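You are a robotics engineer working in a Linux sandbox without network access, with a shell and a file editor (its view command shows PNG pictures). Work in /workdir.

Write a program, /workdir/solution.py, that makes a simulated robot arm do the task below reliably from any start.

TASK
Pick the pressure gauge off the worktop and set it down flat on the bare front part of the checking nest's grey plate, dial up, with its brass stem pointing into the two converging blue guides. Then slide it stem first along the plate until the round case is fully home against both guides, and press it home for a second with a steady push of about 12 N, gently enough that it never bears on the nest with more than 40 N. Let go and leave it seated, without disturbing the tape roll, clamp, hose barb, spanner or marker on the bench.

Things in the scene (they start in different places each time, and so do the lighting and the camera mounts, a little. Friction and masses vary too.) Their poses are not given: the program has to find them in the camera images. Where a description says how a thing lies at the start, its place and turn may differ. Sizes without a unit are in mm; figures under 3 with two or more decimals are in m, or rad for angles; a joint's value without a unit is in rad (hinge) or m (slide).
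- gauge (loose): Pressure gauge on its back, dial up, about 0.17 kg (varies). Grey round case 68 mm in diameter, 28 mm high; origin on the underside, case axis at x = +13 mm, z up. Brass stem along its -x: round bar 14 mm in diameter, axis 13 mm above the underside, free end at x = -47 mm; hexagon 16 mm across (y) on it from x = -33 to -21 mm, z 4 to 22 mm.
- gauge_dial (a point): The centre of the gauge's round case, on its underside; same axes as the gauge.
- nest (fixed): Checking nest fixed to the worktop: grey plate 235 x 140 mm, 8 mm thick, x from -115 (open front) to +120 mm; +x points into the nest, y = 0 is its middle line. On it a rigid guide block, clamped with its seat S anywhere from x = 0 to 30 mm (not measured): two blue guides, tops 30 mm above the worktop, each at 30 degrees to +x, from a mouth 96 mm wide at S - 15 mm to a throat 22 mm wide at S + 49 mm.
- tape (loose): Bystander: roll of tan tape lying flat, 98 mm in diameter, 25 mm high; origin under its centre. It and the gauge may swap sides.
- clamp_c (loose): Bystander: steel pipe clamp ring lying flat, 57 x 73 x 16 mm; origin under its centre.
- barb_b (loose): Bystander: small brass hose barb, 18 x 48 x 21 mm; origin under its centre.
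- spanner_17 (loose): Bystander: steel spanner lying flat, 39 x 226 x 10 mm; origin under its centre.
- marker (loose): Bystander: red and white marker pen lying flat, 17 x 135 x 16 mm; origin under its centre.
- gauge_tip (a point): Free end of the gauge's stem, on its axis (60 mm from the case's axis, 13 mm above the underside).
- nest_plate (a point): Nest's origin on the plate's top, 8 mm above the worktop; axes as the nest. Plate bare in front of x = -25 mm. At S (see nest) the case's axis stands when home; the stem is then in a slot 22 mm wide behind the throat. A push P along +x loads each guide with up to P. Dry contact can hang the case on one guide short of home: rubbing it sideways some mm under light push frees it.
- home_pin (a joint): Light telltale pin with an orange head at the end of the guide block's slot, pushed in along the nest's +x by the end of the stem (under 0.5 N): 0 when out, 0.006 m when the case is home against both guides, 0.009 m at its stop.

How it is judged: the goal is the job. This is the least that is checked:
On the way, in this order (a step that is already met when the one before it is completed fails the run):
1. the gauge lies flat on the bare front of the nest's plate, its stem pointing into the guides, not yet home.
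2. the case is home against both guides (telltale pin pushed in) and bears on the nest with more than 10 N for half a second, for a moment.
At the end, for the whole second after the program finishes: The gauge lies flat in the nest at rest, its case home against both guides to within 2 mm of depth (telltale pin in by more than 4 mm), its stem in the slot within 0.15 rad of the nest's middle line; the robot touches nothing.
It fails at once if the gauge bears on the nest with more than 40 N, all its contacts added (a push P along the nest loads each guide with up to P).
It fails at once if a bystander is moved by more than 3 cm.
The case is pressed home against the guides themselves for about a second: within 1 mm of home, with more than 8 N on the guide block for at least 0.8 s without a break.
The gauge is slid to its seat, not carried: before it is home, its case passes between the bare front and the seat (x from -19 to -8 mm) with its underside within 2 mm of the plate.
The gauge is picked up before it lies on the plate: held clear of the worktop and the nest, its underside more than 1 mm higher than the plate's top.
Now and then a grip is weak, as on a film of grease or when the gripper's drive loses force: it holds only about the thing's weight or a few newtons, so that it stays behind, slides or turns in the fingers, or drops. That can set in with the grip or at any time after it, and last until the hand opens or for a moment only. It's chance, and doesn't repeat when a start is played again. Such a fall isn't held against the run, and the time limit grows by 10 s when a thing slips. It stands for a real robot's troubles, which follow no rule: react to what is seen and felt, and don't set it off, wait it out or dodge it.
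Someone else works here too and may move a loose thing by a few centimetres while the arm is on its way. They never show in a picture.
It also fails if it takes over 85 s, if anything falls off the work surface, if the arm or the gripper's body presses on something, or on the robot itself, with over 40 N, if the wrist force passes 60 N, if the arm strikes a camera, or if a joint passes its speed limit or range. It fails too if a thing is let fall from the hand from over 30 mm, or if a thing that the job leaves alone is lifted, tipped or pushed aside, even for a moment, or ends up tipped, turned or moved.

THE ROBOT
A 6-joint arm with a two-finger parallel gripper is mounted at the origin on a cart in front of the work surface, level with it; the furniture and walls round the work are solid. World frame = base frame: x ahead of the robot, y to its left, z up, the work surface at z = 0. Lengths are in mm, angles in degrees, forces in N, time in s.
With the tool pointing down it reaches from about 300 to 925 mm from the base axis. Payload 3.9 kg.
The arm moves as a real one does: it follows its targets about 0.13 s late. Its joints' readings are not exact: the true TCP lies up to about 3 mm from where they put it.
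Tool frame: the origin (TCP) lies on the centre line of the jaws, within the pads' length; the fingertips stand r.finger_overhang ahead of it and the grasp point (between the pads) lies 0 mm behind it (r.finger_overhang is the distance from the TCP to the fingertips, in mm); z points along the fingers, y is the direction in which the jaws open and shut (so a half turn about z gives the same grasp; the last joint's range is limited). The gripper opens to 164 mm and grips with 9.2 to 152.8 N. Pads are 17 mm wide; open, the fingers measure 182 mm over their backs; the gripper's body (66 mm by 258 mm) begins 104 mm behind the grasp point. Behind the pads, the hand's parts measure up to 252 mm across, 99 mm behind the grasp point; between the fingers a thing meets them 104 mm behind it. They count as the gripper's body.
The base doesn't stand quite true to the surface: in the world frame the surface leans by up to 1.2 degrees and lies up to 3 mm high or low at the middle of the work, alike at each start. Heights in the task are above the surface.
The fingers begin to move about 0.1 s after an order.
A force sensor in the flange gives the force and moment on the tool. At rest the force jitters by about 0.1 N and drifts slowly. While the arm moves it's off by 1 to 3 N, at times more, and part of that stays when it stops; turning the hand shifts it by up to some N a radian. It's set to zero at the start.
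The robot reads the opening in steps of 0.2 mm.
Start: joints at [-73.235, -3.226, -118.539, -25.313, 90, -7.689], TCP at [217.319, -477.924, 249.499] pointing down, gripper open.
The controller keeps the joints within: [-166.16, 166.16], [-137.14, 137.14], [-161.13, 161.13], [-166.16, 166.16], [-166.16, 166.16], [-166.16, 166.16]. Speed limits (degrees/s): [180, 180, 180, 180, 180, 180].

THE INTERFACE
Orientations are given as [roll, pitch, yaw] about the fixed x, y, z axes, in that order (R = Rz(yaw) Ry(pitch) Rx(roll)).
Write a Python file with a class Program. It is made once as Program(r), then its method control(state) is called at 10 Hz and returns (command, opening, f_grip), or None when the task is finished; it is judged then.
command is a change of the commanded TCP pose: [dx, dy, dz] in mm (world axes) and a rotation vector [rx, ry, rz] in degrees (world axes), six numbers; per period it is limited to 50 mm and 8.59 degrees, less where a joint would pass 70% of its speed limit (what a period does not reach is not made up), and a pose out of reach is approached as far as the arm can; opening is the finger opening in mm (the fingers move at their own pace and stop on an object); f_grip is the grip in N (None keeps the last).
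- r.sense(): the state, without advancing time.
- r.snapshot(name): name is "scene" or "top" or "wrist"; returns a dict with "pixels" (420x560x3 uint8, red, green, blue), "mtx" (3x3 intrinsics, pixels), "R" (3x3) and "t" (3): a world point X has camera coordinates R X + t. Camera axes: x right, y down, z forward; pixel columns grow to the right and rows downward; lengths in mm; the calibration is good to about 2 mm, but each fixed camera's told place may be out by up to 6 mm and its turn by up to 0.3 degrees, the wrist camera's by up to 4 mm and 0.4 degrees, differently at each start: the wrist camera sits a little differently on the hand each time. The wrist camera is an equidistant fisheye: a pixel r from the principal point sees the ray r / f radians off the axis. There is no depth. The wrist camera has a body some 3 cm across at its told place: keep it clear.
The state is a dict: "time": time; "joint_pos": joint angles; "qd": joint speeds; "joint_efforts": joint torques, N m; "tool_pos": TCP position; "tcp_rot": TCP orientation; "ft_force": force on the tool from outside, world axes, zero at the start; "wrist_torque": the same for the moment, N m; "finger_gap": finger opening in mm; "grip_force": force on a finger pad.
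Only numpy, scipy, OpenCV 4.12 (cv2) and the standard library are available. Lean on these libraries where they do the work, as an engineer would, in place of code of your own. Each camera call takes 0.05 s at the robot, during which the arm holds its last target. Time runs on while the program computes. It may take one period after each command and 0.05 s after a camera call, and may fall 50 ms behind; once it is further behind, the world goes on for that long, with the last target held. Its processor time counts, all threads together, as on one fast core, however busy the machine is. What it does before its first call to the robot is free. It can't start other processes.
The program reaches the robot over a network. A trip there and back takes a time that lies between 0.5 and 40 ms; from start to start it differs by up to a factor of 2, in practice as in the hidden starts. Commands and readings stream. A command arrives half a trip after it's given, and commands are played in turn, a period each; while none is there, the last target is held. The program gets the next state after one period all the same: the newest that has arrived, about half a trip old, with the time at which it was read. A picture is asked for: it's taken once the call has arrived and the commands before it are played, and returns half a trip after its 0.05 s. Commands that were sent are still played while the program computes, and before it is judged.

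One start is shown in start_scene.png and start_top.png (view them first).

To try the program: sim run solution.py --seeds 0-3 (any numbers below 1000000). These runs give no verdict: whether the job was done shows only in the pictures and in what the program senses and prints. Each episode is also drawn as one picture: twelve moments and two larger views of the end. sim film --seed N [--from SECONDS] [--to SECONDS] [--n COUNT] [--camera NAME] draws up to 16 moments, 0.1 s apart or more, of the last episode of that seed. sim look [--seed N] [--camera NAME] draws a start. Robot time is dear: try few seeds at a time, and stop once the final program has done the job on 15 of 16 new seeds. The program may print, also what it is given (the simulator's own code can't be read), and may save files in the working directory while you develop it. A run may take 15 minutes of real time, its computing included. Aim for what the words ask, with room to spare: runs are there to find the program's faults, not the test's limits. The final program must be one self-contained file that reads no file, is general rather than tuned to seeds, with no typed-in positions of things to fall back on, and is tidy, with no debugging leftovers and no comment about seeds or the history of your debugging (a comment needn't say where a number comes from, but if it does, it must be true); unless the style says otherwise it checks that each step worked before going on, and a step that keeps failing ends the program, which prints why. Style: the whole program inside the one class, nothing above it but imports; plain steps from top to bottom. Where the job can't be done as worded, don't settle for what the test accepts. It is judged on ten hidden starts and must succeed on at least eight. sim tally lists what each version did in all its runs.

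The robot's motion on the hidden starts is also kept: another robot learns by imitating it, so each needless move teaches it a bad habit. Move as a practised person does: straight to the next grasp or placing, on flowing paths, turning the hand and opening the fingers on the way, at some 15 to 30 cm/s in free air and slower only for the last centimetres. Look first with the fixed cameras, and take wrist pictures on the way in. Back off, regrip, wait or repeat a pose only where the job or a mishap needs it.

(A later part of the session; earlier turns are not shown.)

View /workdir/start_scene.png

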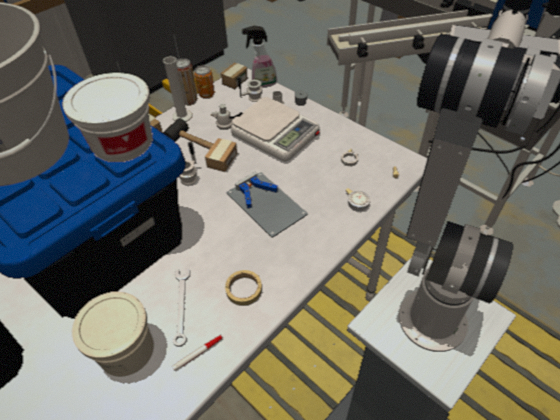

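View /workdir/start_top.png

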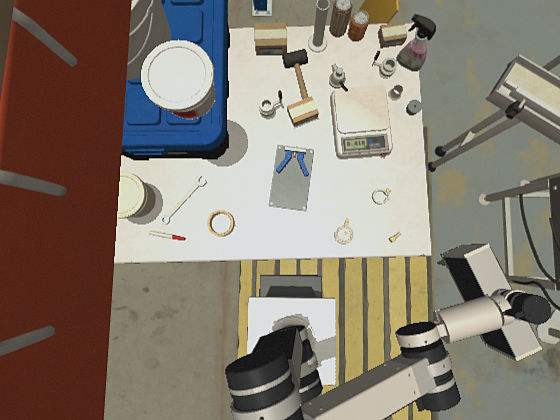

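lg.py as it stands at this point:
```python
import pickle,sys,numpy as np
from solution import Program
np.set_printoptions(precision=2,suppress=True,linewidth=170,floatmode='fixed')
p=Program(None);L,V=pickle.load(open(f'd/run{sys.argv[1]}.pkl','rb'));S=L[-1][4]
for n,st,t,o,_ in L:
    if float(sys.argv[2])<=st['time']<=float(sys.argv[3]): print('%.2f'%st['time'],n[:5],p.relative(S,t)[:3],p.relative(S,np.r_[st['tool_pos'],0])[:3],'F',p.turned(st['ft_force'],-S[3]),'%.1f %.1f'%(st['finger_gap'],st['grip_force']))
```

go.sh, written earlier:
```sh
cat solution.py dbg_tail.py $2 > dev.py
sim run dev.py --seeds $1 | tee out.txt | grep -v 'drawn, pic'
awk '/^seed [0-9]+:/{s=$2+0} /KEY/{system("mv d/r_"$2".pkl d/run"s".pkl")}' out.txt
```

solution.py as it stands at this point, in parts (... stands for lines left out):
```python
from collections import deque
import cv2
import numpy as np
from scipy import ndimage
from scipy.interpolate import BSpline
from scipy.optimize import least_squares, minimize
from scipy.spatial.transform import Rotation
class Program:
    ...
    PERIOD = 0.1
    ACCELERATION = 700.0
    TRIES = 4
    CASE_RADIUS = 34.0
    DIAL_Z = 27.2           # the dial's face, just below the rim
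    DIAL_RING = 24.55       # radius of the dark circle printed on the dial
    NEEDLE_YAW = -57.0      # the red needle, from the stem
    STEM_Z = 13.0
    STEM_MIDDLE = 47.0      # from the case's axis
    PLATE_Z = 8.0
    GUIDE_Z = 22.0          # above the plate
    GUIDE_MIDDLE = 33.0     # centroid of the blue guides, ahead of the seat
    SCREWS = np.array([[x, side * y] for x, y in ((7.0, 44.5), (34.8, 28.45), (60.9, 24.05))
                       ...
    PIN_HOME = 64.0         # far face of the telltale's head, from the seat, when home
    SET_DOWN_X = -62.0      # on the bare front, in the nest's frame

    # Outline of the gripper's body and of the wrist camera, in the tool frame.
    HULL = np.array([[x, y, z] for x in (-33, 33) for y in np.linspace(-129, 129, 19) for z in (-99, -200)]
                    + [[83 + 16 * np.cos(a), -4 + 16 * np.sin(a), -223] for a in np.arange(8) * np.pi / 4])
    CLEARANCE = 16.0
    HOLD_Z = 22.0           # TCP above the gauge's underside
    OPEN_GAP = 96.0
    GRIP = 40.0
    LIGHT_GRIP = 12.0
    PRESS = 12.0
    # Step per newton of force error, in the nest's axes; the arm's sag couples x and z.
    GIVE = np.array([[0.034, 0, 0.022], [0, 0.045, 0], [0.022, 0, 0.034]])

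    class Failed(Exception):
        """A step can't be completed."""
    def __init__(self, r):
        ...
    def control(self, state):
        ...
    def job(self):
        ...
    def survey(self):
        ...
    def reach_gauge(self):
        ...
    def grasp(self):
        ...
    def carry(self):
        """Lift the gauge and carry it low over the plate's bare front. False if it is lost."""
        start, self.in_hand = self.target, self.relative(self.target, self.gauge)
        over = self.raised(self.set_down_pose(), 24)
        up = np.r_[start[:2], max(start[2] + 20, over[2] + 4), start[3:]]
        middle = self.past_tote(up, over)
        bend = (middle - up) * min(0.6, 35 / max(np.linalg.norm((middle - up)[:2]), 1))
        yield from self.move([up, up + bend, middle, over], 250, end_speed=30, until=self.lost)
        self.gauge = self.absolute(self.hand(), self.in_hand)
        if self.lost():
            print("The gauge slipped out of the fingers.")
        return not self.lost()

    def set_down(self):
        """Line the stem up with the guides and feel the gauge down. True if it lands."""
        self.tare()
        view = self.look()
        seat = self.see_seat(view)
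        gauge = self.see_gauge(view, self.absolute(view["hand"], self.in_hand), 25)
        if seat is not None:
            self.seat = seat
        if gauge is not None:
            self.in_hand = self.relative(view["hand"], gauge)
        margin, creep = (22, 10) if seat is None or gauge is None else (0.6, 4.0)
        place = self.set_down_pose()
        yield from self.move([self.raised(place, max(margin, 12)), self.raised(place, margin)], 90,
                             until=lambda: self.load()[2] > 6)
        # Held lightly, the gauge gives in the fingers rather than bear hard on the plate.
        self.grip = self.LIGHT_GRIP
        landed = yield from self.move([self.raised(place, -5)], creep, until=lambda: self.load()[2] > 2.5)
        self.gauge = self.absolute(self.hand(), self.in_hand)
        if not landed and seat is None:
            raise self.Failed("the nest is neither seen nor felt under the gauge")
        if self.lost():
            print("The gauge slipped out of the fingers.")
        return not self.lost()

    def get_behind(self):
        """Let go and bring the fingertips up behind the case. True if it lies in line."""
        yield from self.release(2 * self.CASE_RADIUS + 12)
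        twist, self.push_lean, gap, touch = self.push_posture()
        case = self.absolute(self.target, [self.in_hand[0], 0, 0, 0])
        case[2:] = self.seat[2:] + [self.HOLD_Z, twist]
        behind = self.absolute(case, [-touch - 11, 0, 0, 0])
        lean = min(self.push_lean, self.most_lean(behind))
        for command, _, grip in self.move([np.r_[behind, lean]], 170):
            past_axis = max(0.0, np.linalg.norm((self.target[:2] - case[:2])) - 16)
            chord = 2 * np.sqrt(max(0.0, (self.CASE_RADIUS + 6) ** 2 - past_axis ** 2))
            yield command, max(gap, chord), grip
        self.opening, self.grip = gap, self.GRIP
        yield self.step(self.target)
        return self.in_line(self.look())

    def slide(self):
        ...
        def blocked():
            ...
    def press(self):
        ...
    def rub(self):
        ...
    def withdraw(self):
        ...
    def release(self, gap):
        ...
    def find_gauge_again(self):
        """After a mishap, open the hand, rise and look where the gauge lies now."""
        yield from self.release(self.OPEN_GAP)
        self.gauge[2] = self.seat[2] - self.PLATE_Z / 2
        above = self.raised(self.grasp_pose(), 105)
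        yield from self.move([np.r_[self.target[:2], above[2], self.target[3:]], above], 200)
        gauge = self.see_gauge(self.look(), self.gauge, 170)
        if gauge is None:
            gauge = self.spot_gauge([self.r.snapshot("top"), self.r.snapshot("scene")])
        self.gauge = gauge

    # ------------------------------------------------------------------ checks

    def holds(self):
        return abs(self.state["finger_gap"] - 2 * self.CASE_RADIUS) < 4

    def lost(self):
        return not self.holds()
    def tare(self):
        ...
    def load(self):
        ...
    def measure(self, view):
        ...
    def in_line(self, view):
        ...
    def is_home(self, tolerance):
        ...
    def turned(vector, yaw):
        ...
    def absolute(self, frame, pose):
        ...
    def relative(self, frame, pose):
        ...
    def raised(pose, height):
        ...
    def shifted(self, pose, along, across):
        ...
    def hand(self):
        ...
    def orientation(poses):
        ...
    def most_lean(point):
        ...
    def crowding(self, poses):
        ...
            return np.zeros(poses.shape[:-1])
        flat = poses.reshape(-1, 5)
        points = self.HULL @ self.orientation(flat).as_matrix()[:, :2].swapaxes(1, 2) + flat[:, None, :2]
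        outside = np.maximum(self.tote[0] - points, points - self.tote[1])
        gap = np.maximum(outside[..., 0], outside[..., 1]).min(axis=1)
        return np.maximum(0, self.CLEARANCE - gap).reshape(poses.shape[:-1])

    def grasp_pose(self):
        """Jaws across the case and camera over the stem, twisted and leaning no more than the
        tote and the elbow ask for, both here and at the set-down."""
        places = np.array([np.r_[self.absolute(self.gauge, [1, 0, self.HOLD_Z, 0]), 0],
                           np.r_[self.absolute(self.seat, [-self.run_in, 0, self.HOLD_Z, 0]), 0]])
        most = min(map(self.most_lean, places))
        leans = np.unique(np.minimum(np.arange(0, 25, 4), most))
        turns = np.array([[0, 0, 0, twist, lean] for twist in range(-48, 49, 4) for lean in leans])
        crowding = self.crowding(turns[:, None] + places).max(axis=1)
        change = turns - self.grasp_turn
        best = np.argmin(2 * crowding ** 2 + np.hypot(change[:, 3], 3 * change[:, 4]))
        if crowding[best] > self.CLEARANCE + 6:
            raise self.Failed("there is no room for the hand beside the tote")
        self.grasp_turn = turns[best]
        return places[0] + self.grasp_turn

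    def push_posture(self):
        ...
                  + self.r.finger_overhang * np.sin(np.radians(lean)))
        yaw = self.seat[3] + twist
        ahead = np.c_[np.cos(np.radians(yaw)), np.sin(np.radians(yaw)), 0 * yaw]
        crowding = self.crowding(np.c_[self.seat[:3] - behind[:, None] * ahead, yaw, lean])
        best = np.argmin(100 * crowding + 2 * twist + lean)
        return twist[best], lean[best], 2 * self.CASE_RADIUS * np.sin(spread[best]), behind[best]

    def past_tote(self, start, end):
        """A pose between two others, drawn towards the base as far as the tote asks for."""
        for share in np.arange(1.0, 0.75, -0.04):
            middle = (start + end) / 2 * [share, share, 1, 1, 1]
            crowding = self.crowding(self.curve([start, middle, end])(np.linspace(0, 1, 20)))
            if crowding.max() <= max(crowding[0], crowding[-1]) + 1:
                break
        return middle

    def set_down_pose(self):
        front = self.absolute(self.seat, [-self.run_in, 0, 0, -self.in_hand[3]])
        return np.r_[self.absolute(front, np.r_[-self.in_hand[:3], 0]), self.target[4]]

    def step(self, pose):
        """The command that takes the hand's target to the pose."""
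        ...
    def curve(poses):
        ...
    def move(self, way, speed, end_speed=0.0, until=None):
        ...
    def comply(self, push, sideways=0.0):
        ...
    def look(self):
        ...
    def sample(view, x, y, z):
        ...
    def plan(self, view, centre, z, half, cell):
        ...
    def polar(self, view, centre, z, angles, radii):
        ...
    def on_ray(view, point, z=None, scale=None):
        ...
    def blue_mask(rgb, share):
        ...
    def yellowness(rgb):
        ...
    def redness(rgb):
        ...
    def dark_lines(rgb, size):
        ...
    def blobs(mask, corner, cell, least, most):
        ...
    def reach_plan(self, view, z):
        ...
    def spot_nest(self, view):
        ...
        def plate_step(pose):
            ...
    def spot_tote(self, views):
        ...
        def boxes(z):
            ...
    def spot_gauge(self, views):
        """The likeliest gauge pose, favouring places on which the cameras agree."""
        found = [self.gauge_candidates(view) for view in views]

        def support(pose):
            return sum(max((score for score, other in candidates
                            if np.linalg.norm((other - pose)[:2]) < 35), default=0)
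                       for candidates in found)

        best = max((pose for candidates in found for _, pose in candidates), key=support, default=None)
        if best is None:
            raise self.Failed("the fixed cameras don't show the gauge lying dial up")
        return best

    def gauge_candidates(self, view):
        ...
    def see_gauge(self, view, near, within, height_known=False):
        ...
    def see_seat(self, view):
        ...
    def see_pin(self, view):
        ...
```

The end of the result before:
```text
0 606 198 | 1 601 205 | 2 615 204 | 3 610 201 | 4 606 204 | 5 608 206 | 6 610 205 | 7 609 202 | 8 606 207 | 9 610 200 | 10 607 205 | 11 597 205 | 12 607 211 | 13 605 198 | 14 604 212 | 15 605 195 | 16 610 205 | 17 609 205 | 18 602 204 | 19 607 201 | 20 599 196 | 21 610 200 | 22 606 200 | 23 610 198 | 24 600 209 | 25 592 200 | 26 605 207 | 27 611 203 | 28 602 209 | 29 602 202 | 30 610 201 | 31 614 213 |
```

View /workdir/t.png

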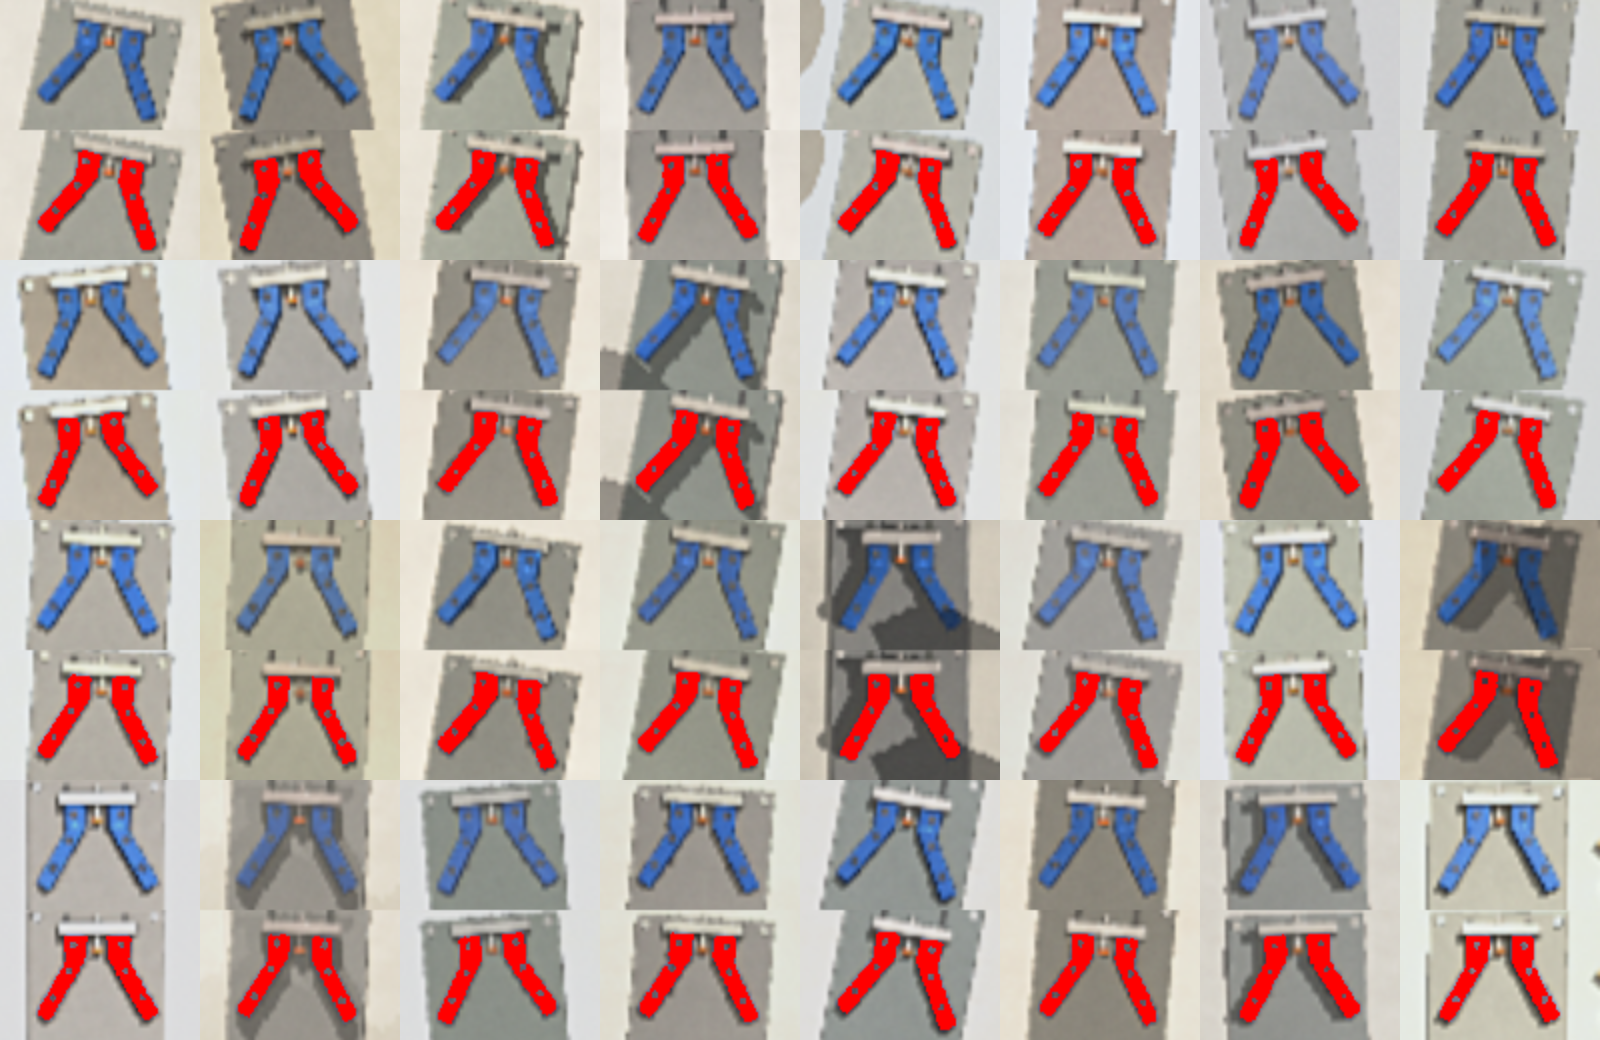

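```bash
cd /workdir; cat > mock.py <<'E'
import numpy as np,io,contextlib,sys,time
from solution import Program
np.set_printoptions(precision=0,suppress=True,linewidth=170)
class R: finger_overhang=11.
class M(Program):
    def survey(s):
        s.target=np.array([217,-478,249,-65.5,0.]);s.seat=s.S;s.run_in=s.ri;s.gauge=s.G0.copy();s.tote=s.T
    def look(s): return {'hand':s.target[:4].copy()}
    def see_seat(s,v): return s.S
    def see_gauge(s,*a,**k): return s.G.copy()
    def see_pin(s,v): return 64
    def press(s):
        yield s.step(s.target); return True
    def is_home(s,t): return True
rg=np.random.default_rng(0);bad=0;N=400;tm=0
for k in range(N):
    m=M(R());u=rg.uniform
    sx=u(0,30);m.ri=sx+62;m.S=m.absolute(np.array([u(475,640),u(-90,115),8,u(-12,12)]),[sx,0,0,0])
    while 1:
        r,a=u(415,600),np.radians(u(12,46))*rg.choice([-1,1]);m.G0=np.array([r*np.cos(a),r*np.sin(a),0,u(-65,50)])
        if abs(m.relative(m.S,m.G0)[1])>140:break
    m.G=m.G0.copy();a=u(0,7);m.G[:2]+=u(15,35)*np.array([np.cos(a),np.sin(a)])*(u()<.4)
    m.T=np.array([606,204])+rg.normal(0,5,2),np.array([990,700])
    true=M(R());true.tote=np.array([611,205]),np.array([990,700]);true.CLEARANCE=100
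    gap=164;pose=np.array([217,-478,249,-65.5,0.]);worst=(99,'');j3=(0,'');held=None;o=io.StringIO();mx=0
    while 1:
        fz=5. if held is not None and m.G[2]<8 and n=='set_down' else 0
        t=time.process_time()
        with contextlib.redirect_stdout(o): c=m.control(dict(ft_force=np.array([0,0,fz]),tool_pos=pose[:3],tcp_rot=[180,0,pose[3]],finger_gap=gap,grip_force=40))
        tm=max(tm,time.process_time()-t)
        if c is None:break
        pose=m.target;n=m.steps.gi_yieldfrom.gi_code.co_name;mx=max(mx,np.linalg.norm(c[0][3:]))
        gap=68 if c[1]==48 else c[1]
        if c[1]==48:
            if held is None:held=m.relative(pose,m.G)
            m.G=m.absolute(pose,held)
        else: held=None
        if n=='slide':
            tw,_,_,d=m.push_posture();g=m.absolute(pose,[d,0,0,0]);x=m.relative(m.S,g)[0]
            if x>m.relative(m.S,m.G)[0]:m.G=m.absolute(m.S,[x,0,0,0])
        worst=min(worst,(round(100-float(true.crowding(pose))),n))
        t=np.radians(pose[4]);H=345;x=np.sqrt(pose[:2]@pose[:2]-4900)-H*np.sin(t)-223*np.cos(t);z=pose[2]+H*np.cos(t)-223*np.sin(t)-H+21
        j3=max(j3,(round(np.degrees(np.arccos(max(-1,(x*x+z*z-423**2-355**2)/2/423/355)))),n))
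    if worst[0]<4 or j3[0]>159 or 'is seated' not in o.getvalue() or mx>8.4:
        bad+=1;print(k,m.G0,m.S,worst,j3,m.grasp_turn[3:],round(mx,1),o.getvalue().strip())
print(bad,N,tm)
E
python3 mock.py
```

```text
35 [532. 250.   0. -46.] [556.  29.   8.   2.] (-3, 'carry') (156, 'get_behind') [32. 12.] 3.9 The gauge is seated.
1 400 0.015113703999997341
```

```bash
cd /workdir; python3 - <<'E'
s=open('solution.py').read()
def rep(a,b):
    global s
    assert a in s,a
    s=s.replace(a,b)
def sub(a,b,t):
    global s
    i=s.index(a);j=s.index(b,i);s=s[:i]+t+s[j:]
sub("    def past_tote","    def set_down_pose",'''    def carry_way(self):
        """Up, then across to above the set-down, bowed towards the base if the tote asks for it."""
        start, over = self.target, self.raised(self.set_down_pose(), 24)
        up = np.r_[start[:2], max(start[2] + 20, over[2] + 4), start[3:]]
        for share in np.arange(1.0, 0.75, -0.04):
            middle = (up + over) / 2 * [share, share, 1, 1, 1]
            bend = (middle - up) * min(0.6, 35 / max(np.linalg.norm((middle - up)[:2]), 1))
            way = [up, up + bend, middle, over]
            crowding = self.crowding(self.curve([start, *way])(np.linspace(0, 1, 40)))
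            if crowding.max() <= max(crowding[0], crowding[-1]) + 2:
                break
        return way

''')
sub("        start, self.in_hand =","        self.gauge = self.absolute(self.hand()",'''        self.in_hand = self.relative(self.target, self.gauge)
        yield from self.move(self.carry_way(), 250, end_speed=30, until=self.lost)
''')
open('solution.py','w').write(s)
E
python3 mock.py; bash go.sh 24,40-46 > /dev/null; grep -E '^seed.*(ran|stopped)|peaks|The |Stopped|Trace|Error' out.txt; grep -B1 'withdraw' out.txt | grep off
```

```text
35 [532. 250.   0. -46.] [556.  29.   8.   2.] (-3, 'carry') (156, 'get_behind') [32. 12.] 3.9 The gauge is seated.
1 400 0.0049885020000033364
seed 24: ran (16.66 s, 0.23 s of it while the program computed)
  peaks (forces smoothed over 0.04 s; joint_speed as a share of its limit): {'wrist_N': 12.32, 'joint_speed': 0.23}; upsets: ['gauge was moved 35 mm at 3.3 s']
    The gauge is seated.
seed 40: ran (13.93 s, 0.28 s of it while the program computed)
  peaks (forces smoothed over 0.04 s; joint_speed as a share of its limit): {'wrist_N': 12.37, 'joint_speed': 0.42}
    The gauge is seated.
seed 41: ran (15.03 s, 0.27 s of it while the program computed)
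  peaks (forces smoothed over 0.04 s; joint_speed as a share of its limit): {'wrist_N': 12.03, 'joint_speed': 0.43}; upsets: ['gauge was moved 15 mm at 1.5 s']
    The gauge is seated.
seed 42: ran (14.31 s, 0.22 s of it while the program computed)
  peaks (forces smoothed over 0.04 s; joint_speed as a share of its limit): {'wrist_N': 12.68, 'joint_speed': 0.37}
    The gauge is seated.
seed 43: ran (14.26 s, 0.23 s of it while the program computed)
  peaks (forces smoothed over 0.04 s; joint_speed as a share of its limit): {'wrist_N': 12.39, 'joint_speed': 0.27}
    The gauge is seated.
seed 44: ran (14.62 s, 0.2 s of it while the program computed)
  peaks (forces smoothed over 0.04 s; joint_speed as a share of its limit): {'wrist_N': 12.28, 'joint_speed': 0.34}
    The gauge is seated.
seed 45: ran (14.88 s, 0.22 s of it while the program computed)
  peaks (forces smoothed over 0.04 s; joint_speed as a share of its limit): {'wrist_N': 12.32, 'joint_speed': 0.37}
    The gauge is seated.
seed 46: ran (14.57 s, 0.26 s of it while the program computed)
  peaks (forces smoothed over 0.04 s; joint_speed as a share of its limit): {'wrist_N': 12.2, 'joint_speed': 0.36}
    The gauge is seated.
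       off [0.2  0.08 0.   2.54] dz -0.2 seat [514.37 -69.65   9.76   0.08] hand [-42.51  -4.15  22.74  -0.  ] pin 64.2
       off [ 0.19  0.08 -0.    1.24] dz -0.4 seat [589.7   29.75   5.41 -10.19] hand [-38.94  -3.74  22.69  -0.02] pin 64.2
       off [0.17 0.18 0.   0.39] dz 0.2 seat [590.5   89.08  10.43   7.26] hand [-40.25  -0.54  22.31  -0.02] pin 63.9
       off [0.24 0.11 0.   0.36] dz -0.4 seat [637.22  59.95   8.24   4.45] hand [-39.09  -2.23  22.91  -0.06] pin 64.1
       off [ 0.16  0.17 -0.    1.34] dz -0.2 seat [557.13 -29.52  11.05   7.38] hand [-42.16  -0.54  22.21   0.05] pin 64.4
       off [0.22 0.17 0.   1.5 ] dz -0.2 seat [626.38 -28.85  11.48  10.57] hand [-37.71  -3.18  22.42  -0.08] pin 64.3
       off [ 0.21  0.14 -0.    1.06] dz -0.5 seat [644.42  59.29   6.53   6.87] hand [-37.45  -0.92  22.67   0.04] pin 64.0
       off [0.19 0.06 0.   0.73] dz -0.5 seat [664.92  57.79   8.85   2.73] hand [-42.14  -1.42  22.48  -0.01] pin 64.3
mv: cannot stat 'd/r_24356.pkl': No such file or directory
```

```bash
cd /workdir; cat > inj.py <<'E'

B2=Program
class Program(B2):
    n=0;once=True
    def carry_way(s):
        w=super().carry_way()
        return [s.raised(p,-14) for p in w] if s.n==0 else w
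    def press(s):
        if s.key==7038 and s.once:
            s.once=False
            yield from s.move([s.shifted(s.target,-3,0)],30)
            return False
        return (yield from super().press())
    def control(s,st):
        o=super().control(st)
        if o is None or s.key==7038: return o
        if s.last=='carry' and s.n<6:
            d=abs(s.relative(s.seat,s.target)[1])
            if s.key==39658 or (s.key==32768 and d<200) or (s.key==43368 and d<95) or (s.key==12336 and d<70):
                s.n+=1; return o[0],71,o[2]
        return o
E
bash go.sh 0,1,2,6,7 inj.py
```

```text
seed 0: ran (19.61 s, 0.2 s of it while the program computed)
  peaks (forces smoothed over 0.04 s; joint_speed as a share of its limit): {'wrist_N': 12.77, 'joint_speed': 0.24}
  printed:
    KEY 39658
    0.0 reach_gauge [ 220. -473.  249.  -65.   -0.]
       gauge [496.34 225.02  -1.67 -13.81] hand-rel [  -4.58   12.04 -146.66   -1.17]
       gauge [496.33 224.46  -1.26 -13.92] hand-rel [ -2.49  -0.18 -86.43  -0.62]
    4.6 grasp [497. 224.  21. -14.   4.]
    5.0 carry [497. 224.  24. -14.   4.]
    The gauge slipped out of the fingers.
    5.9 find_gauge_again [492.  70.  42. -12.   4.]
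       gauge [496.14 219.3   -0.45 -13.57] hand-rel [ -23.24  115.59 -130.25   -1.08]
    7.2 reach_gauge [494. 111. 131. -13.   4.]
       gauge [495.64 219.73  -1.43 -14.22] hand-rel [  -6.17   20.46 -129.46   -0.86]
       gauge [495.61 219.35  -1.22 -14.48] hand-rel [ -2.24  -0.33 -86.01  -0.43]
    9.1 grasp [497. 219.  21. -14.   4.]
    9.5 carry [497. 219.  24. -14.   4.]
       gauge [489.52  18.93  31.79 -11.45] hand-rel [ -1.2   -0.23 -22.55   0.07]
    10.8 set_down [490.   9.  49. -11.   4.]
    11.9 get_behind [490.   9.  33. -11.   4.]
       off [-83.91   0.06  -0.    -0.1 ] dz -0.1 seat [571.51  -7.26   9.85 -11.06] hand [-134.96    0.45   22.93   -0.11] pin 58.0
    12.8 slide [440.  19.  32. -11.   6.]
       off [-44.68   0.1   -0.     1.45] dz -0.2 seat [571.34  -7.1    9.86 -11.13] hand [-82.53   0.18  22.56  -0.05] pin 58.0
    14.8 press [534.   0.  32. -11.  10.]
       off [0.22 0.11 0.   1.93] dz -0.3 seat [571.29  -7.08   9.77 -11.12] hand [-36.77  -0.04  22.95  -0.04] pin 64.3
    17.2 withdraw [536.   1.  34. -11.  10.]
       off [-0.28  0.05 -0.    2.15] dz -0.2 seat [571.47  -6.66   9.7  -11.15] hand [-62.36  -0.08  68.08  -0.02] pin 64.0
    The gauge is seated.
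    18.2 - [508.   6.  83. -11.  10.]
    j3 -154.94258233867947
seed 1: ran (22.71 s, 0.31 s of it while the program computed)
  peaks (forces smoothed over 0.04 s; joint_speed as a share of its limit): {'wrist_N': 12.85, 'joint_speed': 0.58}
  printed:
    KEY 32768
    0.0 reach_gauge [ 219. -476.  248.  -65.   -0.]
       gauge [ 403.32 -316.2     6.8    -0.12] hand-rel [   6.64    1.07 -140.42    1.07]
       gauge [ 403.15 -316.45    6.71   -0.12] hand-rel [ -0.3   -0.24 -84.48  -0.14]
    3.2 grasp [ 404. -316.   29.   -0.    0.]
    3.6 carry [ 404. -316.   32.   -0.    0.]
    The gauge slipped out of the fingers.
    4.1 find_gauge_again [ 432. -252.   45.    2.    0.]
       gauge [ 427.04 -241.89    4.96    1.76] hand-rel [   5.09   37.79 -124.12    0.92]
    5.3 reach_gauge [ 420. -283.  131.    1.    0.]
       gauge [ 427.08 -241.83    5.38    1.66] hand-rel [   2.68   18.66 -126.65    0.37]
       gauge [ 426.97 -241.92    5.29    1.46] hand-rel [ -1.59   0.5  -86.05  -0.25]
    6.9 grasp [ 428. -242.   27.    1.    0.]
    7.3 carry [ 428. -242.   31.    1.    0.]
    The gauge slipped out of the fingers.
    8.8 find_gauge_again [559.  43.  42.   9.   0.]
       gauge None hand-rel None
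    10.1 reach_gauge [543.   7. 132.   8.   0.]
       gauge [ 470.77 -136.33    3.67    6.79] hand-rel [   0.53   -9.   -143.13    2.71]
       gauge [ 470.66 -136.69    3.75    6.81] hand-rel [  0.17  -1.01 -85.2    0.78]
    12.4 grasp [ 472. -137.   26.    7.    0.]
    12.8 carry [ 472. -137.   29.    7.    0.]
       gauge [568.62  71.13  32.14   9.97] hand-rel [ -0.92   3.37 -22.52  -0.08]
    14.2 set_down [578.  76.  49.  10.   0.]
    15.0 get_behind [584.  72.  31.  10.   0.]
       off [-69.89  -0.04  -0.    -0.2 ] dz 0.3 seat [650.97  86.95   7.14  10.39] hand [-121.7    -3.86   23.38   -0.31] pin 58.0
    16.2 slide [533.  63.  30.  10.  22.]
       off [-44.78  -0.05   0.    -0.28] dz -0.2 seat [650.77  86.95   7.29  10.37] hand [-84.53  -3.37  22.66  -0.24] pin 58.0
    17.9 press [612.  77.  30.  10.  22.]
       off [ 0.16  0.12  0.   -0.21] dz -0.2 seat [650.79  87.03   7.05  10.34] hand [-38.33  -3.45  23.93  -0.24] pin 64.2
    20.3 withdraw [614.  77.  32.  10.  22.]
       off [-0.59  0.16 -0.   -0.31] dz -0.1 seat [650.86  87.27   7.06  10.3 ] hand [-64.77  -3.66  69.25  -0.18] pin 63.8
    The gauge is seated.
    21.3 - [586.  72.  81.  10.  22.]
    j3 -149.09132405030212
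seed 2: stopped at 5.61 s: the force at the wrist passed 60 N (5.61 s, 0.23 s of it while the program computed)
  peaks (forces smoothed over 0.04 s; joint_speed as a share of its limit): {'wrist_N': 60.99, 'joint_speed': 0.17}; upsets: ['gauge was moved 19 mm at 1.7 s']
  printed:
    KEY 43368
    0.0 reach_gauge [ 220. -476.  248.  -65.   -0.]
       gauge [ 500.81 -331.84    3.49  -41.49] hand-rel [  14.95    7.35 -143.74   -1.07]
       gauge [ 500.68 -331.95    4.12  -41.07] hand-rel [  2.11   0.56 -84.53   0.01]
    3.1 grasp [ 501. -333.   26.  -41.    0.]
    3.5 carry [ 501. -332.   29.  -41.    0.]
seed 6: stopped at 11.68 s: the force at the wrist passed 60 N (11.68 s, 0.24 s of it while the program computed)
  peaks (forces smoothed over 0.04 s; joint_speed as a share of its limit): {'wrist_N': 62.11, 'joint_speed': 0.41}
  printed:
    KEY 7038
    0.0 reach_gauge [ 220. -473.  249.  -65.   -0.]
       gauge [466.1  316.68  -0.2   12.44] hand-rel [   5.03   13.15 -145.08    1.34]
       gauge [466.31 316.42   0.1   12.3 ] hand-rel [ -0.64   0.52 -84.99  -0.05]
    5.0 grasp [467. 317.  22.  12.   0.]
    5.4 carry [467. 317.  26.  12.   0.]
    The gauge slipped out of the fingers.
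    7.2 find_gauge_again [444. -54.  36.   9.   0.]
       gauge [495.48 -56.37  13.18 132.87] hand-rel [  50.86  -37.55 -116.11  123.49]
    8.5 reach_gauge [438. -21. 131.  10.   0.]
       gauge [495.91 -55.91  12.93 132.36] hand-rel [  -3.66   -1.31 -127.75    4.82]
       gauge [495.97 -55.93  12.59 132.35] hand-rel [ -0.01   0.52 -85.5   -0.23]
    11.6 grasp [495. -55.  35. 132.   0.]
seed 7: ran (23.91 s, 0.26 s of it while the program computed)
  peaks (forces smoothed over 0.04 s; joint_speed as a share of its limit): {'wrist_N': 12.57, 'joint_speed': 0.4}
  printed:
    KEY 12336
    0.0 reach_gauge [ 219. -475.  249.  -65.   -0.]
       gauge [ 419.6  -155.82    4.53   41.78] hand-rel [   2.84    3.5  -142.55    3.54]
       gauge [ 419.56 -155.86    4.62   41.8 ] hand-rel [ -2.17   0.63 -84.86   0.38]
    3.9 grasp [ 420. -155.   27.   42.    0.]
    4.2 carry [ 420. -155.   30.   42.    0.]
       gauge [493.1   41.95  11.46  40.82] hand-rel [-26.8   -6.52 -29.38  45.13]
    5.8 set_down [525.  55.  40.  -8.   0.]
    The gauge slipped out of the fingers.
    9.6 find_gauge_again [548.  40.  34. -51.   0.]
       gauge [489.76  55.48  10.42  57.15] hand-rel [ -38.98   -4.28 -122.6    65.37]
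    11.5 reach_gauge [527.  56. 132.  -5.   0.]
       gauge [488.15  54.6    9.05  56.78] hand-rel [  -4.79    3.14 -128.62    4.8 ]
       gauge [488.17  54.64   9.42  56.65] hand-rel [ -1.53   0.5  -85.94  -0.32]
    13.9 grasp [489.  55.  31.  57.   0.]
    14.3 carry [489.  55.  35.  57.   0.]
       gauge [524.11  57.13  32.92  -3.48] hand-rel [ -0.74   1.48 -22.45   0.  ]
    15.7 set_down [527.  56.  49.  -6.   0.]
    16.4 get_behind [527.  55.  32.  -6.   0.]
       off [-69.73   0.18  -0.    -0.24] dz 0.6 seat [595.29  49.07   8.35  -6.12] hand [-120.41   -2.12   22.9    -0.19] pin 57.9
    17.4 slide [477.  61.  31.  -6.  10.]
       off [-43.13  -0.1   -0.     0.53] dz 1.0 seat [595.22  49.12   8.37  -6.2 ] hand [-82.77  -1.74  22.77  -0.06] pin 58.0
    19.1 press [556.  52.  31.  -6.  10.]
       off [0.2  0.13 0.   0.83] dz -0.2 seat [595.1   49.21   8.76  -6.33] hand [-38.53  -1.92  22.41   0.08] pin 64.1
    21.5 withdraw [557.  52.  32.  -6.  10.]
       off [-0.24  0.16 -0.    0.75] dz 0.2 seat [595.12  49.3    8.44  -6.26] hand [-64.11  -1.33  67.88  -0.01] pin 64.0
    The gauge is seated.
    22.5 - [529.  56.  81.  -6.  10.]
    j3 -151.33116238012315
5 run
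```

```bash
cd /workdir; python3 - <<'E'
s=open('solution.py').read()
def rep(a,b):
    global s
    assert a in s,a
    s=s.replace(a,b)
def sub(a,b,t):
    global s
    i=s.index(a);j=s.index(b,i);s=s[:i]+t+s[j:]
sub("    def carry_way","            bend =",'''    def carry_way(self):
        """Up, then in front of the guides to above the set-down, bowed away from the tote."""
        start, over = self.target, self.raised(self.set_down_pose(), 28)
        up = np.r_[start[:2], max(start[2] + 20, over[2] + 4), start[3:]]
        halfway = (up + over) / 2
        halfway = self.shifted(halfway, min(0, -85 - self.relative(self.seat, halfway)[0]), 0)
        for share in np.arange(1.0, 0.75, -0.04):
            middle = halfway * [share, share, 1, 1, 1]
''')
sub("        margin, creep =","    def get_behind",'''        place = self.set_down_pose()
        # Held lightly, the gauge gives in the fingers rather than bear hard on the plate.
        self.grip = self.LIGHT_GRIP
        yield from self.move([self.raised(place, 12), self.raised(place, 0.6)],
                             20 if seat is None or gauge is None else 90,
                             until=lambda: self.lost() or self.load()[2] > 8)
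        landed = yield from self.move([self.raised(place, -6)], 4,
                                      until=lambda: self.lost() or self.load()[2] > 2.5)
        self.gauge = self.absolute(self.hand(), self.in_hand)
        if not landed and seat is None:
            raise self.Failed("the nest is neither seen nor felt under the gauge")
        if self.lost() or self.gauge[2] > self.seat[2] + 8:
            print("The gauge did not come down flat in the fingers.")
            return False
        return True

''')
rep("GRIP = 40.0","GRIP = 30.0");rep("LIGHT_GRIP = 12.0","LIGHT_GRIP = 10.0");rep("OPEN_GAP = 96.0","OPEN_GAP = 90.0")
sub("        crowding = self.crowding(turns","        self.grasp_turn = turns",'''        poses = turns[:, None] + places
        crowding = np.maximum(self.crowding(poses).max(axis=1), self.finger_crowding(poses[:, 0]))
        wrist_turn = poses[:, 0, 3] - np.degrees(np.arctan2(self.gauge[1], self.gauge[0]))
        crowding[np.abs(wrist_turn) > 150] = np.inf
        change = turns - self.grasp_turn
        best = np.argmin(2 * crowding ** 2 + np.hypot(change[:, 3], 3 * change[:, 4]))
        if crowding[best] > 1.5 * self.CLEARANCE:
            raise self.Failed("there is no room for the hand round the gauge")
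''')
rep('''    def grasp_pose(self):
        """Jaws across the case and camera over the stem, twisted and leaning no more than the
        tote and the elbow ask for, both here and at the set-down."""
''','''    def finger_crowding(self, poses):
        """The same for the open fingers and the guide block."""
        yaw = np.radians(poses[:, 3])
        span = (self.OPEN_GAP / 2 + 5) * np.c_[-np.sin(yaw), np.cos(yaw), 0 * yaw]
        gaps = []
        for finger in (poses[:, :3] + span, poses[:, :3] - span):
            x, y, _ = self.turned(finger - self.seat[:3], -self.seat[3]).T
            gaps.append(np.max([-15 - x, x - 90, np.abs(y) - 60], axis=0) - 18)
        return np.maximum(0, self.CLEARANCE - np.minimum(*gaps))

    def grasp_pose(self):
        """Jaws across the case and camera over the stem, twisted and leaning no more than the
        surroundings and the joints ask for, both here and at the set-down."""
''')
rep('''        most = min(map(self.most_lean, places))
''','''        bearing = np.degrees(np.arctan2(self.gauge[1], self.gauge[0]))
        places[0, 3] = bearing + (places[0, 3] - bearing + 180) % 360 - 180
        most = min(map(self.most_lean, places))
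''')
sub("        wrist_turn =","        change =","        crowding[np.abs(poses[:, 0, 3] - bearing) > 150] = np.inf    # the last joint's range\n")
sub("        self.gauge[2] = self.seat[2]","    # ------------------------------------------------------------------ checks",'''        self.gauge[2] = self.seat[2] - self.PLATE_Z / 2
        above = np.r_[self.gauge[:2] * (1 - 45 / np.linalg.norm(self.gauge[:2])), 150, self.target[3:]]
        way = [np.r_[self.target[:2], above[2:]]]
        if self.crowding(above) <= self.crowding(self.target):
            way.append(above)
        yield from self.move(way, 200)
        yield self.step(self.target)
        gauge = self.see_gauge(self.look(), self.gauge, 170)
        if gauge is None:
            gauge = self.spot_gauge([self.r.snapshot("top"), self.r.snapshot("scene")])
        self.gauge = gauge

''')
rep("        if best is None:\n            raise self.Failed(\"the fixed","        if best is None or support(best) < 0.35:\n            raise self.Failed(\"the fixed")
open('solution.py','w').write(s)
E
python3 mock.py
cat > inj.py <<'E'

B2=Program
class Program(B2):
    n=0;once=True
    def press(s):
        if s.key==7038 and s.once:
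            s.once=False
            yield from s.move([s.shifted(s.target,-1,0)],30)
            return False
        return (yield from super().press())
    def in_line(s,v):
        o=super().in_line(v)
        if s.key==43368 and s.last=='slide': s.gauge[1]+=2.5; s.gauge[0]+=2
        return o
    def control(s,st):
        o=super().control(st)
        if o is None: return o
        if s.n<3 and ((s.key==12336 and s.last=='set_down') or (s.key==39658 and s.last=='carry')):
            s.n+=1; return o[0],71,o[2]
        return o
E
bash go.sh 0,2,6,7 inj.py | cut -c1-150 | grep -v '  gauge \['; python3 lg.py 2 9.5 14
```

```text
35 [532. 250.   0. -46.] [556.  29.   8.   2.] (-3, 'carry') (156, 'get_behind') [32. 12.] 4.1 The gauge is seated.
1 400 0.009087132999997749
seed 0: ran (19.24 s, 0.23 s of it while the program computed)
  peaks (forces smoothed over 0.04 s; joint_speed as a share of its limit): {'wrist_N': 12.37, 'joint_speed': 0.22}
  printed:
    KEY 39658
    0.0 reach_gauge [ 220. -473.  249.  -65.   -0.]
    4.7 grasp [497. 224.  21. -14.   4.]
    5.1 carry [497. 224.  24. -14.   4.]
    The gauge slipped out of the fingers.
    5.7 find_gauge_again [495. 160.  60. -13.   4.]
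    7.1 reach_gauge [457. 183. 149. -13.   4.]
    8.8 grasp [497. 224.  21. -14.   4.]
    9.2 carry [497. 224.  24. -14.   4.]
    10.6 set_down [490.   9.  52. -11.   4.]
    11.6 get_behind [490.   9.  33. -11.   4.]
       off [-84.09  -0.15  -0.    -0.1 ] dz -0.1 seat [571.45  -7.25   9.99 -11.09] hand [-134.96    0.76   22.82   -0.01] pin 57.9
    12.4 slide [440.  19.  32. -11.   6.]
       off [-44.47   0.27  -0.     1.69] dz -0.2 seat [571.31  -7.12   9.85 -11.11] hand [-82.32   0.36  22.58  -0.05] pin 58.0
    14.4 press [534.   0.  32. -11.  10.]
       off [ 0.21  0.1  -0.    2.13] dz -0.3 seat [571.29  -7.07   9.78 -11.11] hand [-36.78  -0.04  22.95  -0.03] pin 64.3
    16.8 withdraw [536.   1.  34. -11.  10.]
       off [-0.28  0.08 -0.    2.14] dz -0.3 seat [571.47  -6.65   9.71 -11.14] hand [-62.5    0.13  68.08  -0.01] pin 64.0
    The gauge is seated.
    17.8 - [508.   6.  83. -11.  10.]
    j3 -154.94148309031326
seed 2: ran (15.36 s, 0.27 s of it while the program computed)
  peaks (forces smoothed over 0.04 s; joint_speed as a share of its limit): {'wrist_N': 12.19, 'joint_speed': 0.22}; upsets: ['gauge was moved 19 mm a
  printed:
    KEY 43368
    0.0 reach_gauge [ 220. -476.  248.  -65.   -0.]
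    3.1 grasp [ 501. -333.   26.  -41.    0.]
    3.5 carry [ 501. -333.   30.  -41.    0.]
    5.8 set_down [435.  85.  53. -10.   0.]
    6.7 get_behind [433.  86.  31. -10.   0.]
       off [-77.57   0.59   0.    -0.5 ] dz -0.3 seat [508.21  72.28   8.07  -9.6 ] hand [-128.76    1.1    22.18   -0.12] pin 53.3
    7.6 slide [383.  95.  30. -10.  -1.]
       off [-43.98   0.68   0.     0.77] dz -0.4 seat [508.7   72.58   7.65  -9.67] hand [-81.06   0.97  22.89  -0.04] pin 57.9
    9.6 press [470.  77.  30. -10.   7.]
       off [0.38 0.1  0.   3.64] dz -0.1 seat [508.46  73.     7.64  -9.8 ] hand [-36.36  -1.13  23.57   0.11] pin 64.4
    13.0 withdraw [474.  79.  33. -10.   7.]
       off [-0.34  0.14 -0.    3.58] dz -0.5 seat [508.47  72.87   7.75  -9.77] hand [-62.5   -0.78  67.71   0.04] pin 64.0
    The gauge is seated.
    14.0 - [445.  84.  81. -10.   7.]
    j3 -155.41436236205072
seed 6: ran (19.09 s, 0.23 s of it while the program computed)
  peaks (forces smoothed over 0.04 s; joint_speed as a share of its limit): {'wrist_N': 12.57, 'joint_speed': 0.23}
  printed:
    KEY 7038
    0.0 reach_gauge [ 220. -473.  249.  -65.   -0.]
    5.0 grasp [467. 317.  22.  12.   0.]
    5.3 carry [467. 317.  26.  12.   0.]
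    7.3 set_down [444. -60.  53.   8.   0.]
    8.1 get_behind [446. -58.  36.   8.   0.]
       off [-65.55  -0.52   0.    -0.25] dz 0.4 seat [510.42 -50.06  12.9    8.3 ] hand [-116.44    1.03   22.29   -0.08] pin 57.7
    9.0 slide [396. -66.  35.   8.  -0.]
       off [-39.58  -0.14   0.     0.37] dz 0.2 seat [510.03 -49.88  12.75   8.31] hand [-78.76   0.28  22.85  -0.04] pin 57.8
    10.9 press [470. -55.  35.   8.   7.]
    The case is short of home: rubbing it sideways.
    11.0 rub [470. -55.  35.   8.   7.]
    14.0 press [471. -54.  35.   8.   7.]
       off [0.21 0.07 0.   1.13] dz -0.1 seat [509.89 -49.69  12.77   8.23] hand [-38.2    0.09  23.11  -0.07] pin 64.0
    16.7 withdraw [472. -53.  36.   8.   7.]
       off [-0.09  0.04 -0.    0.78] dz -0.4 seat [509.94 -49.55  12.86   8.24] hand [-64.85   1.12  67.57  -0.02] pin 63.9
    The gauge is seated.
    17.7 - [444. -58.  86.   8.   7.]
    j3 -155.1138082395303
seed 7: ran (21.09 s, 0.18 s of it while the program computed)
  peaks (forces smoothed over 0.04 s; joint_speed as a share of its limit): {'wrist_N': 16.96, 'joint_speed': 0.41}
  printed:
    KEY 12336
    0.0 reach_gauge [ 219. -475.  249.  -65.   -0.]
    3.8 grasp [ 420. -155.   26.   42.    0.]
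    4.2 carry [ 420. -155.   30.   42.    0.]
    5.9 set_down [525.  55.  52.  -6.   0.]
    6.5 get_behind [527.  55.  35.  -6.   0.]
       off [-75.91  -0.14   0.     6.49] dz 0.6 seat [595.32  49.03   8.34  -6.1 ] hand [-120.55   -1.32   22.9    -0.15] pin 57.9
    7.5 slide [477.  61.  31.  -6.  10.]
       off [-36.12   0.    -0.     8.17] dz 0.3 seat [595.17  49.16   8.59  -6.23] hand [-75.82  -1.68  22.57  -0.04] pin 58.0
    The gauge is not seen in line with the guides.
    8.2 find_gauge_again [528.  55.  31.  -6.  10.]
    9.8 reach_gauge [516.  49. 150.  -6.  10.]
    11.6 grasp [569.  52.  31.  -6.   0.]
    12.0 carry [569.  52.  33.  -6.   0.]
    12.8 set_down [527.  56.  52. -14.   0.]
    13.6 get_behind [527.  55.  32. -14.   0.]
       off [-69.42   0.25  -0.    -0.25] dz 0.6 seat [595.32  49.03   8.39  -6.08] hand [-120.47   -1.82   22.76   -0.52] pin 57.8
    14.6 slide [477.  61.  31.  -6.  10.]
       off [-43.36   0.13  -0.     0.8 ] dz 1.0 seat [595.19  49.07   8.48  -6.17] hand [-82.98  -1.53  22.64  -0.12] pin 58.0
    16.3 press [556.  52.  31.  -6.  10.]
       off [0.18 0.16 0.   1.24] dz -0.1 seat [595.11  49.17   8.71  -6.32] hand [-38.52  -1.9   22.41   0.03] pin 64.2
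    18.7 withdraw [557.  53.  32.  -6.  10.]
       off [-0.24  0.18 -0.    1.04] dz 0.2 seat [595.11  49.28   8.43  -6.24] hand [-64.02  -1.25  67.93  -0.06] pin 64.0
    The gauge is seated.
    19.7 - [529.  56.  81.  -6.  10.]
    j3 -151.32013519007478
4 run
9.59 press [-38.36  -2.70  22.26] [-40.57  -2.58  22.32] F [-5.45  4.42  1.44] 27.8 2.6
9.69 press [-38.07  -2.51  22.49] [-39.68  -2.32  22.26] F [-6.04  5.69  1.89] 27.8 3.3
9.79 press [-37.78  -2.31  22.76] [-39.26  -2.10  22.17] F [-6.86  6.00  3.46] 27.8 3.6
9.89 press [-37.50  -2.10  23.04] [-38.95  -1.97  22.10] F [-7.49  6.30  3.98] 27.8 3.9
9.99 press [-37.23  -1.88  23.28] [-38.77  -1.87  22.15] F [-7.42  6.47  3.15] 27.8 4.0
10.09 press [-36.98  -1.66  23.49] [-38.57  -1.78  22.28] F [-7.01  6.41  1.72] 27.8 3.9
10.19 press [-36.75  -1.46  23.65] [-38.38  -1.76  22.38] F [-6.54  6.11  0.03] 27.8 3.6
10.29 press [-36.53  -1.26  23.78] [-38.14  -1.71  22.50] F [-6.12  5.93 -0.99] 27.8 3.4
10.39 press [-36.24  -1.13  23.96] [-37.73  -1.61  22.76] F [-4.26  4.60 -0.86] 27.8 2.1
10.49 press [-35.99  -1.00  24.11] [-37.28  -1.55  23.11] F [-5.03  4.43 -1.48] 27.8 2.5
10.59 press [-35.75  -0.87  24.26] [-37.06  -1.36  23.28] F [-5.39  4.32 -1.02] 27.8 2.7
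10.69 press [-35.51  -0.75  24.40] [-36.97  -1.29  23.34] F [-5.75  4.27 -0.87] 27.8 3.0
10.79 press [-35.32  -0.65  24.52] [-36.90  -1.24  23.35] F [-6.88  3.81 -1.14] 27.8 3.3
10.89 press [-35.14  -0.57  24.62] [-36.82  -1.22  23.38] F [-7.32  3.34 -1.02] 27.8 3.6
10.99 press [-34.97  -0.51  24.72] [-36.73  -1.16  23.41] F [-7.63  3.04 -1.26] 27.8 3.8
11.09 press [-34.84  -0.45  24.79] [-36.72  -1.14  23.39] F [-8.74  2.88 -1.19] 27.8 4.1
11.19 press [-34.73  -0.40  24.86] [-36.68  -1.11  23.41] F [-9.12  2.52 -1.00] 27.8 4.3
11.29 press [-34.62  -0.36  24.92] [-36.66  -1.08  23.43] F [-9.76  2.55 -0.78] 27.8 4.5
11.39 press [-34.54  -0.33  24.96] [-36.58  -1.07  23.45] F [-10.38   2.18  -0.88] 27.8 4.7
11.49 press [-34.48  -0.31  25.00] [-36.58  -1.03  23.45] F [-10.72   2.13  -0.97] 27.8 4.8
11.59 press [-34.42  -0.28  25.03] [-36.52  -1.03  23.47] F [-10.78   2.06  -0.95] 27.8 4.9
11.69 press [-34.35  -0.28  25.07] [-36.54  -1.04  23.45] F [-11.06   1.63  -0.62] 27.8 5.0
11.79 press [-34.30  -0.26  25.10] [-36.50  -1.01  23.47] F [-11.15   2.08  -0.67] 27.8 5.1
11.89 press [-34.25  -0.25  25.12] [-36.51  -1.02  23.43] F [-11.40   1.75  -0.97] 27.6 5.2
11.99 press [-34.21  -0.24  25.15] [-36.44  -1.01  23.47] F [-11.67   1.71  -0.63] 27.6 5.3
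12.09 press [-34.17  -0.24  25.17] [-36.43  -1.01  23.48] F [-11.68   1.74  -0.64] 27.6 5.4
12.19 press [-34.15  -0.21  25.18] [-36.43  -1.03  23.47] F [-12.15   2.02  -0.71] 27.6 5.4
12.29 press [-34.13  -0.20  25.19] [-36.43  -0.98  23.47] F [-12.01   1.85  -1.05] 27.6 5.5
12.39 press [-34.11  -0.20  25.20] [-36.44  -1.02  23.46] F [-12.12   1.62  -0.61] 27.6 5.5
12.49 press [-34.08  -0.20  25.21] [-36.40  -1.02  23.45] F [-12.04   1.48  -0.71] 27.6 5.6
12.59 press [-34.06  -0.21  25.22] [-36.42  -0.99  23.46] F [-12.38   1.52  -0.65] 27.6 5.6
12.69 press [-34.05  -0.21  25.23] [-36.39  -1.00  23.47] F [-12.39   1.57  -0.59] 27.6 5.7
12.79 press [-34.04  -0.21  25.24] [-36.40  -0.99  23.47] F [-12.53   1.57  -0.73] 27.6 5.7
12.89 press [-34.02  -0.18  25.25] [-36.38  -1.01  23.47] F [-12.65   2.03  -0.32] 27.6 5.7
12.99 withd [-35.41  -0.18  24.76] [-36.37  -0.99  23.47] F [-12.41   1.48  -0.47] 27.6 5.7
13.17 withd [-37.22  -0.18  24.11] [-36.38  -0.97  23.49] F [-12.44   1.40  -0.32] 27.6 5.6
13.27 withd [-39.02  -0.18  23.47] [-36.37  -0.87  23.73] F [-11.56   1.57  -1.41] 27.6 5.2
13.37 withd [-44.12  -0.18  24.69] [-36.75  -0.84  24.05] F [-6.28  1.94 -1.74] 27.6 2.8
13.47 withd [-51.92  -0.18  32.61] [-37.50  -0.88  24.37] F [-1.22  1.87 -1.07] 27.6 0.5
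13.57 withd [-58.24  -0.17  47.42] [-41.15  -1.12  25.17] F [-0.15  1.76 -2.54] 27.6 0.0
13.67 withd [-61.88  -0.17  61.73] [-47.65  -0.92  30.67] F [ 0.09  1.32 -1.73] 27.6 0.0
13.77 withd [-63.54  -0.17  70.52] [-54.08  -0.83  41.92] F [-0.54  1.79 -1.29] 27.6 0.0
13.87 withd [-64.02  -0.17  73.47] [-58.50  -0.69  55.51] F [-0.87  1.63 -0.04] 27.6 0.0
13.97 - [-64.02  -0.17  73.47] [-61.92  -0.82  65.89] F [-1.25  2.00  1.12] 27.6 0.0
```

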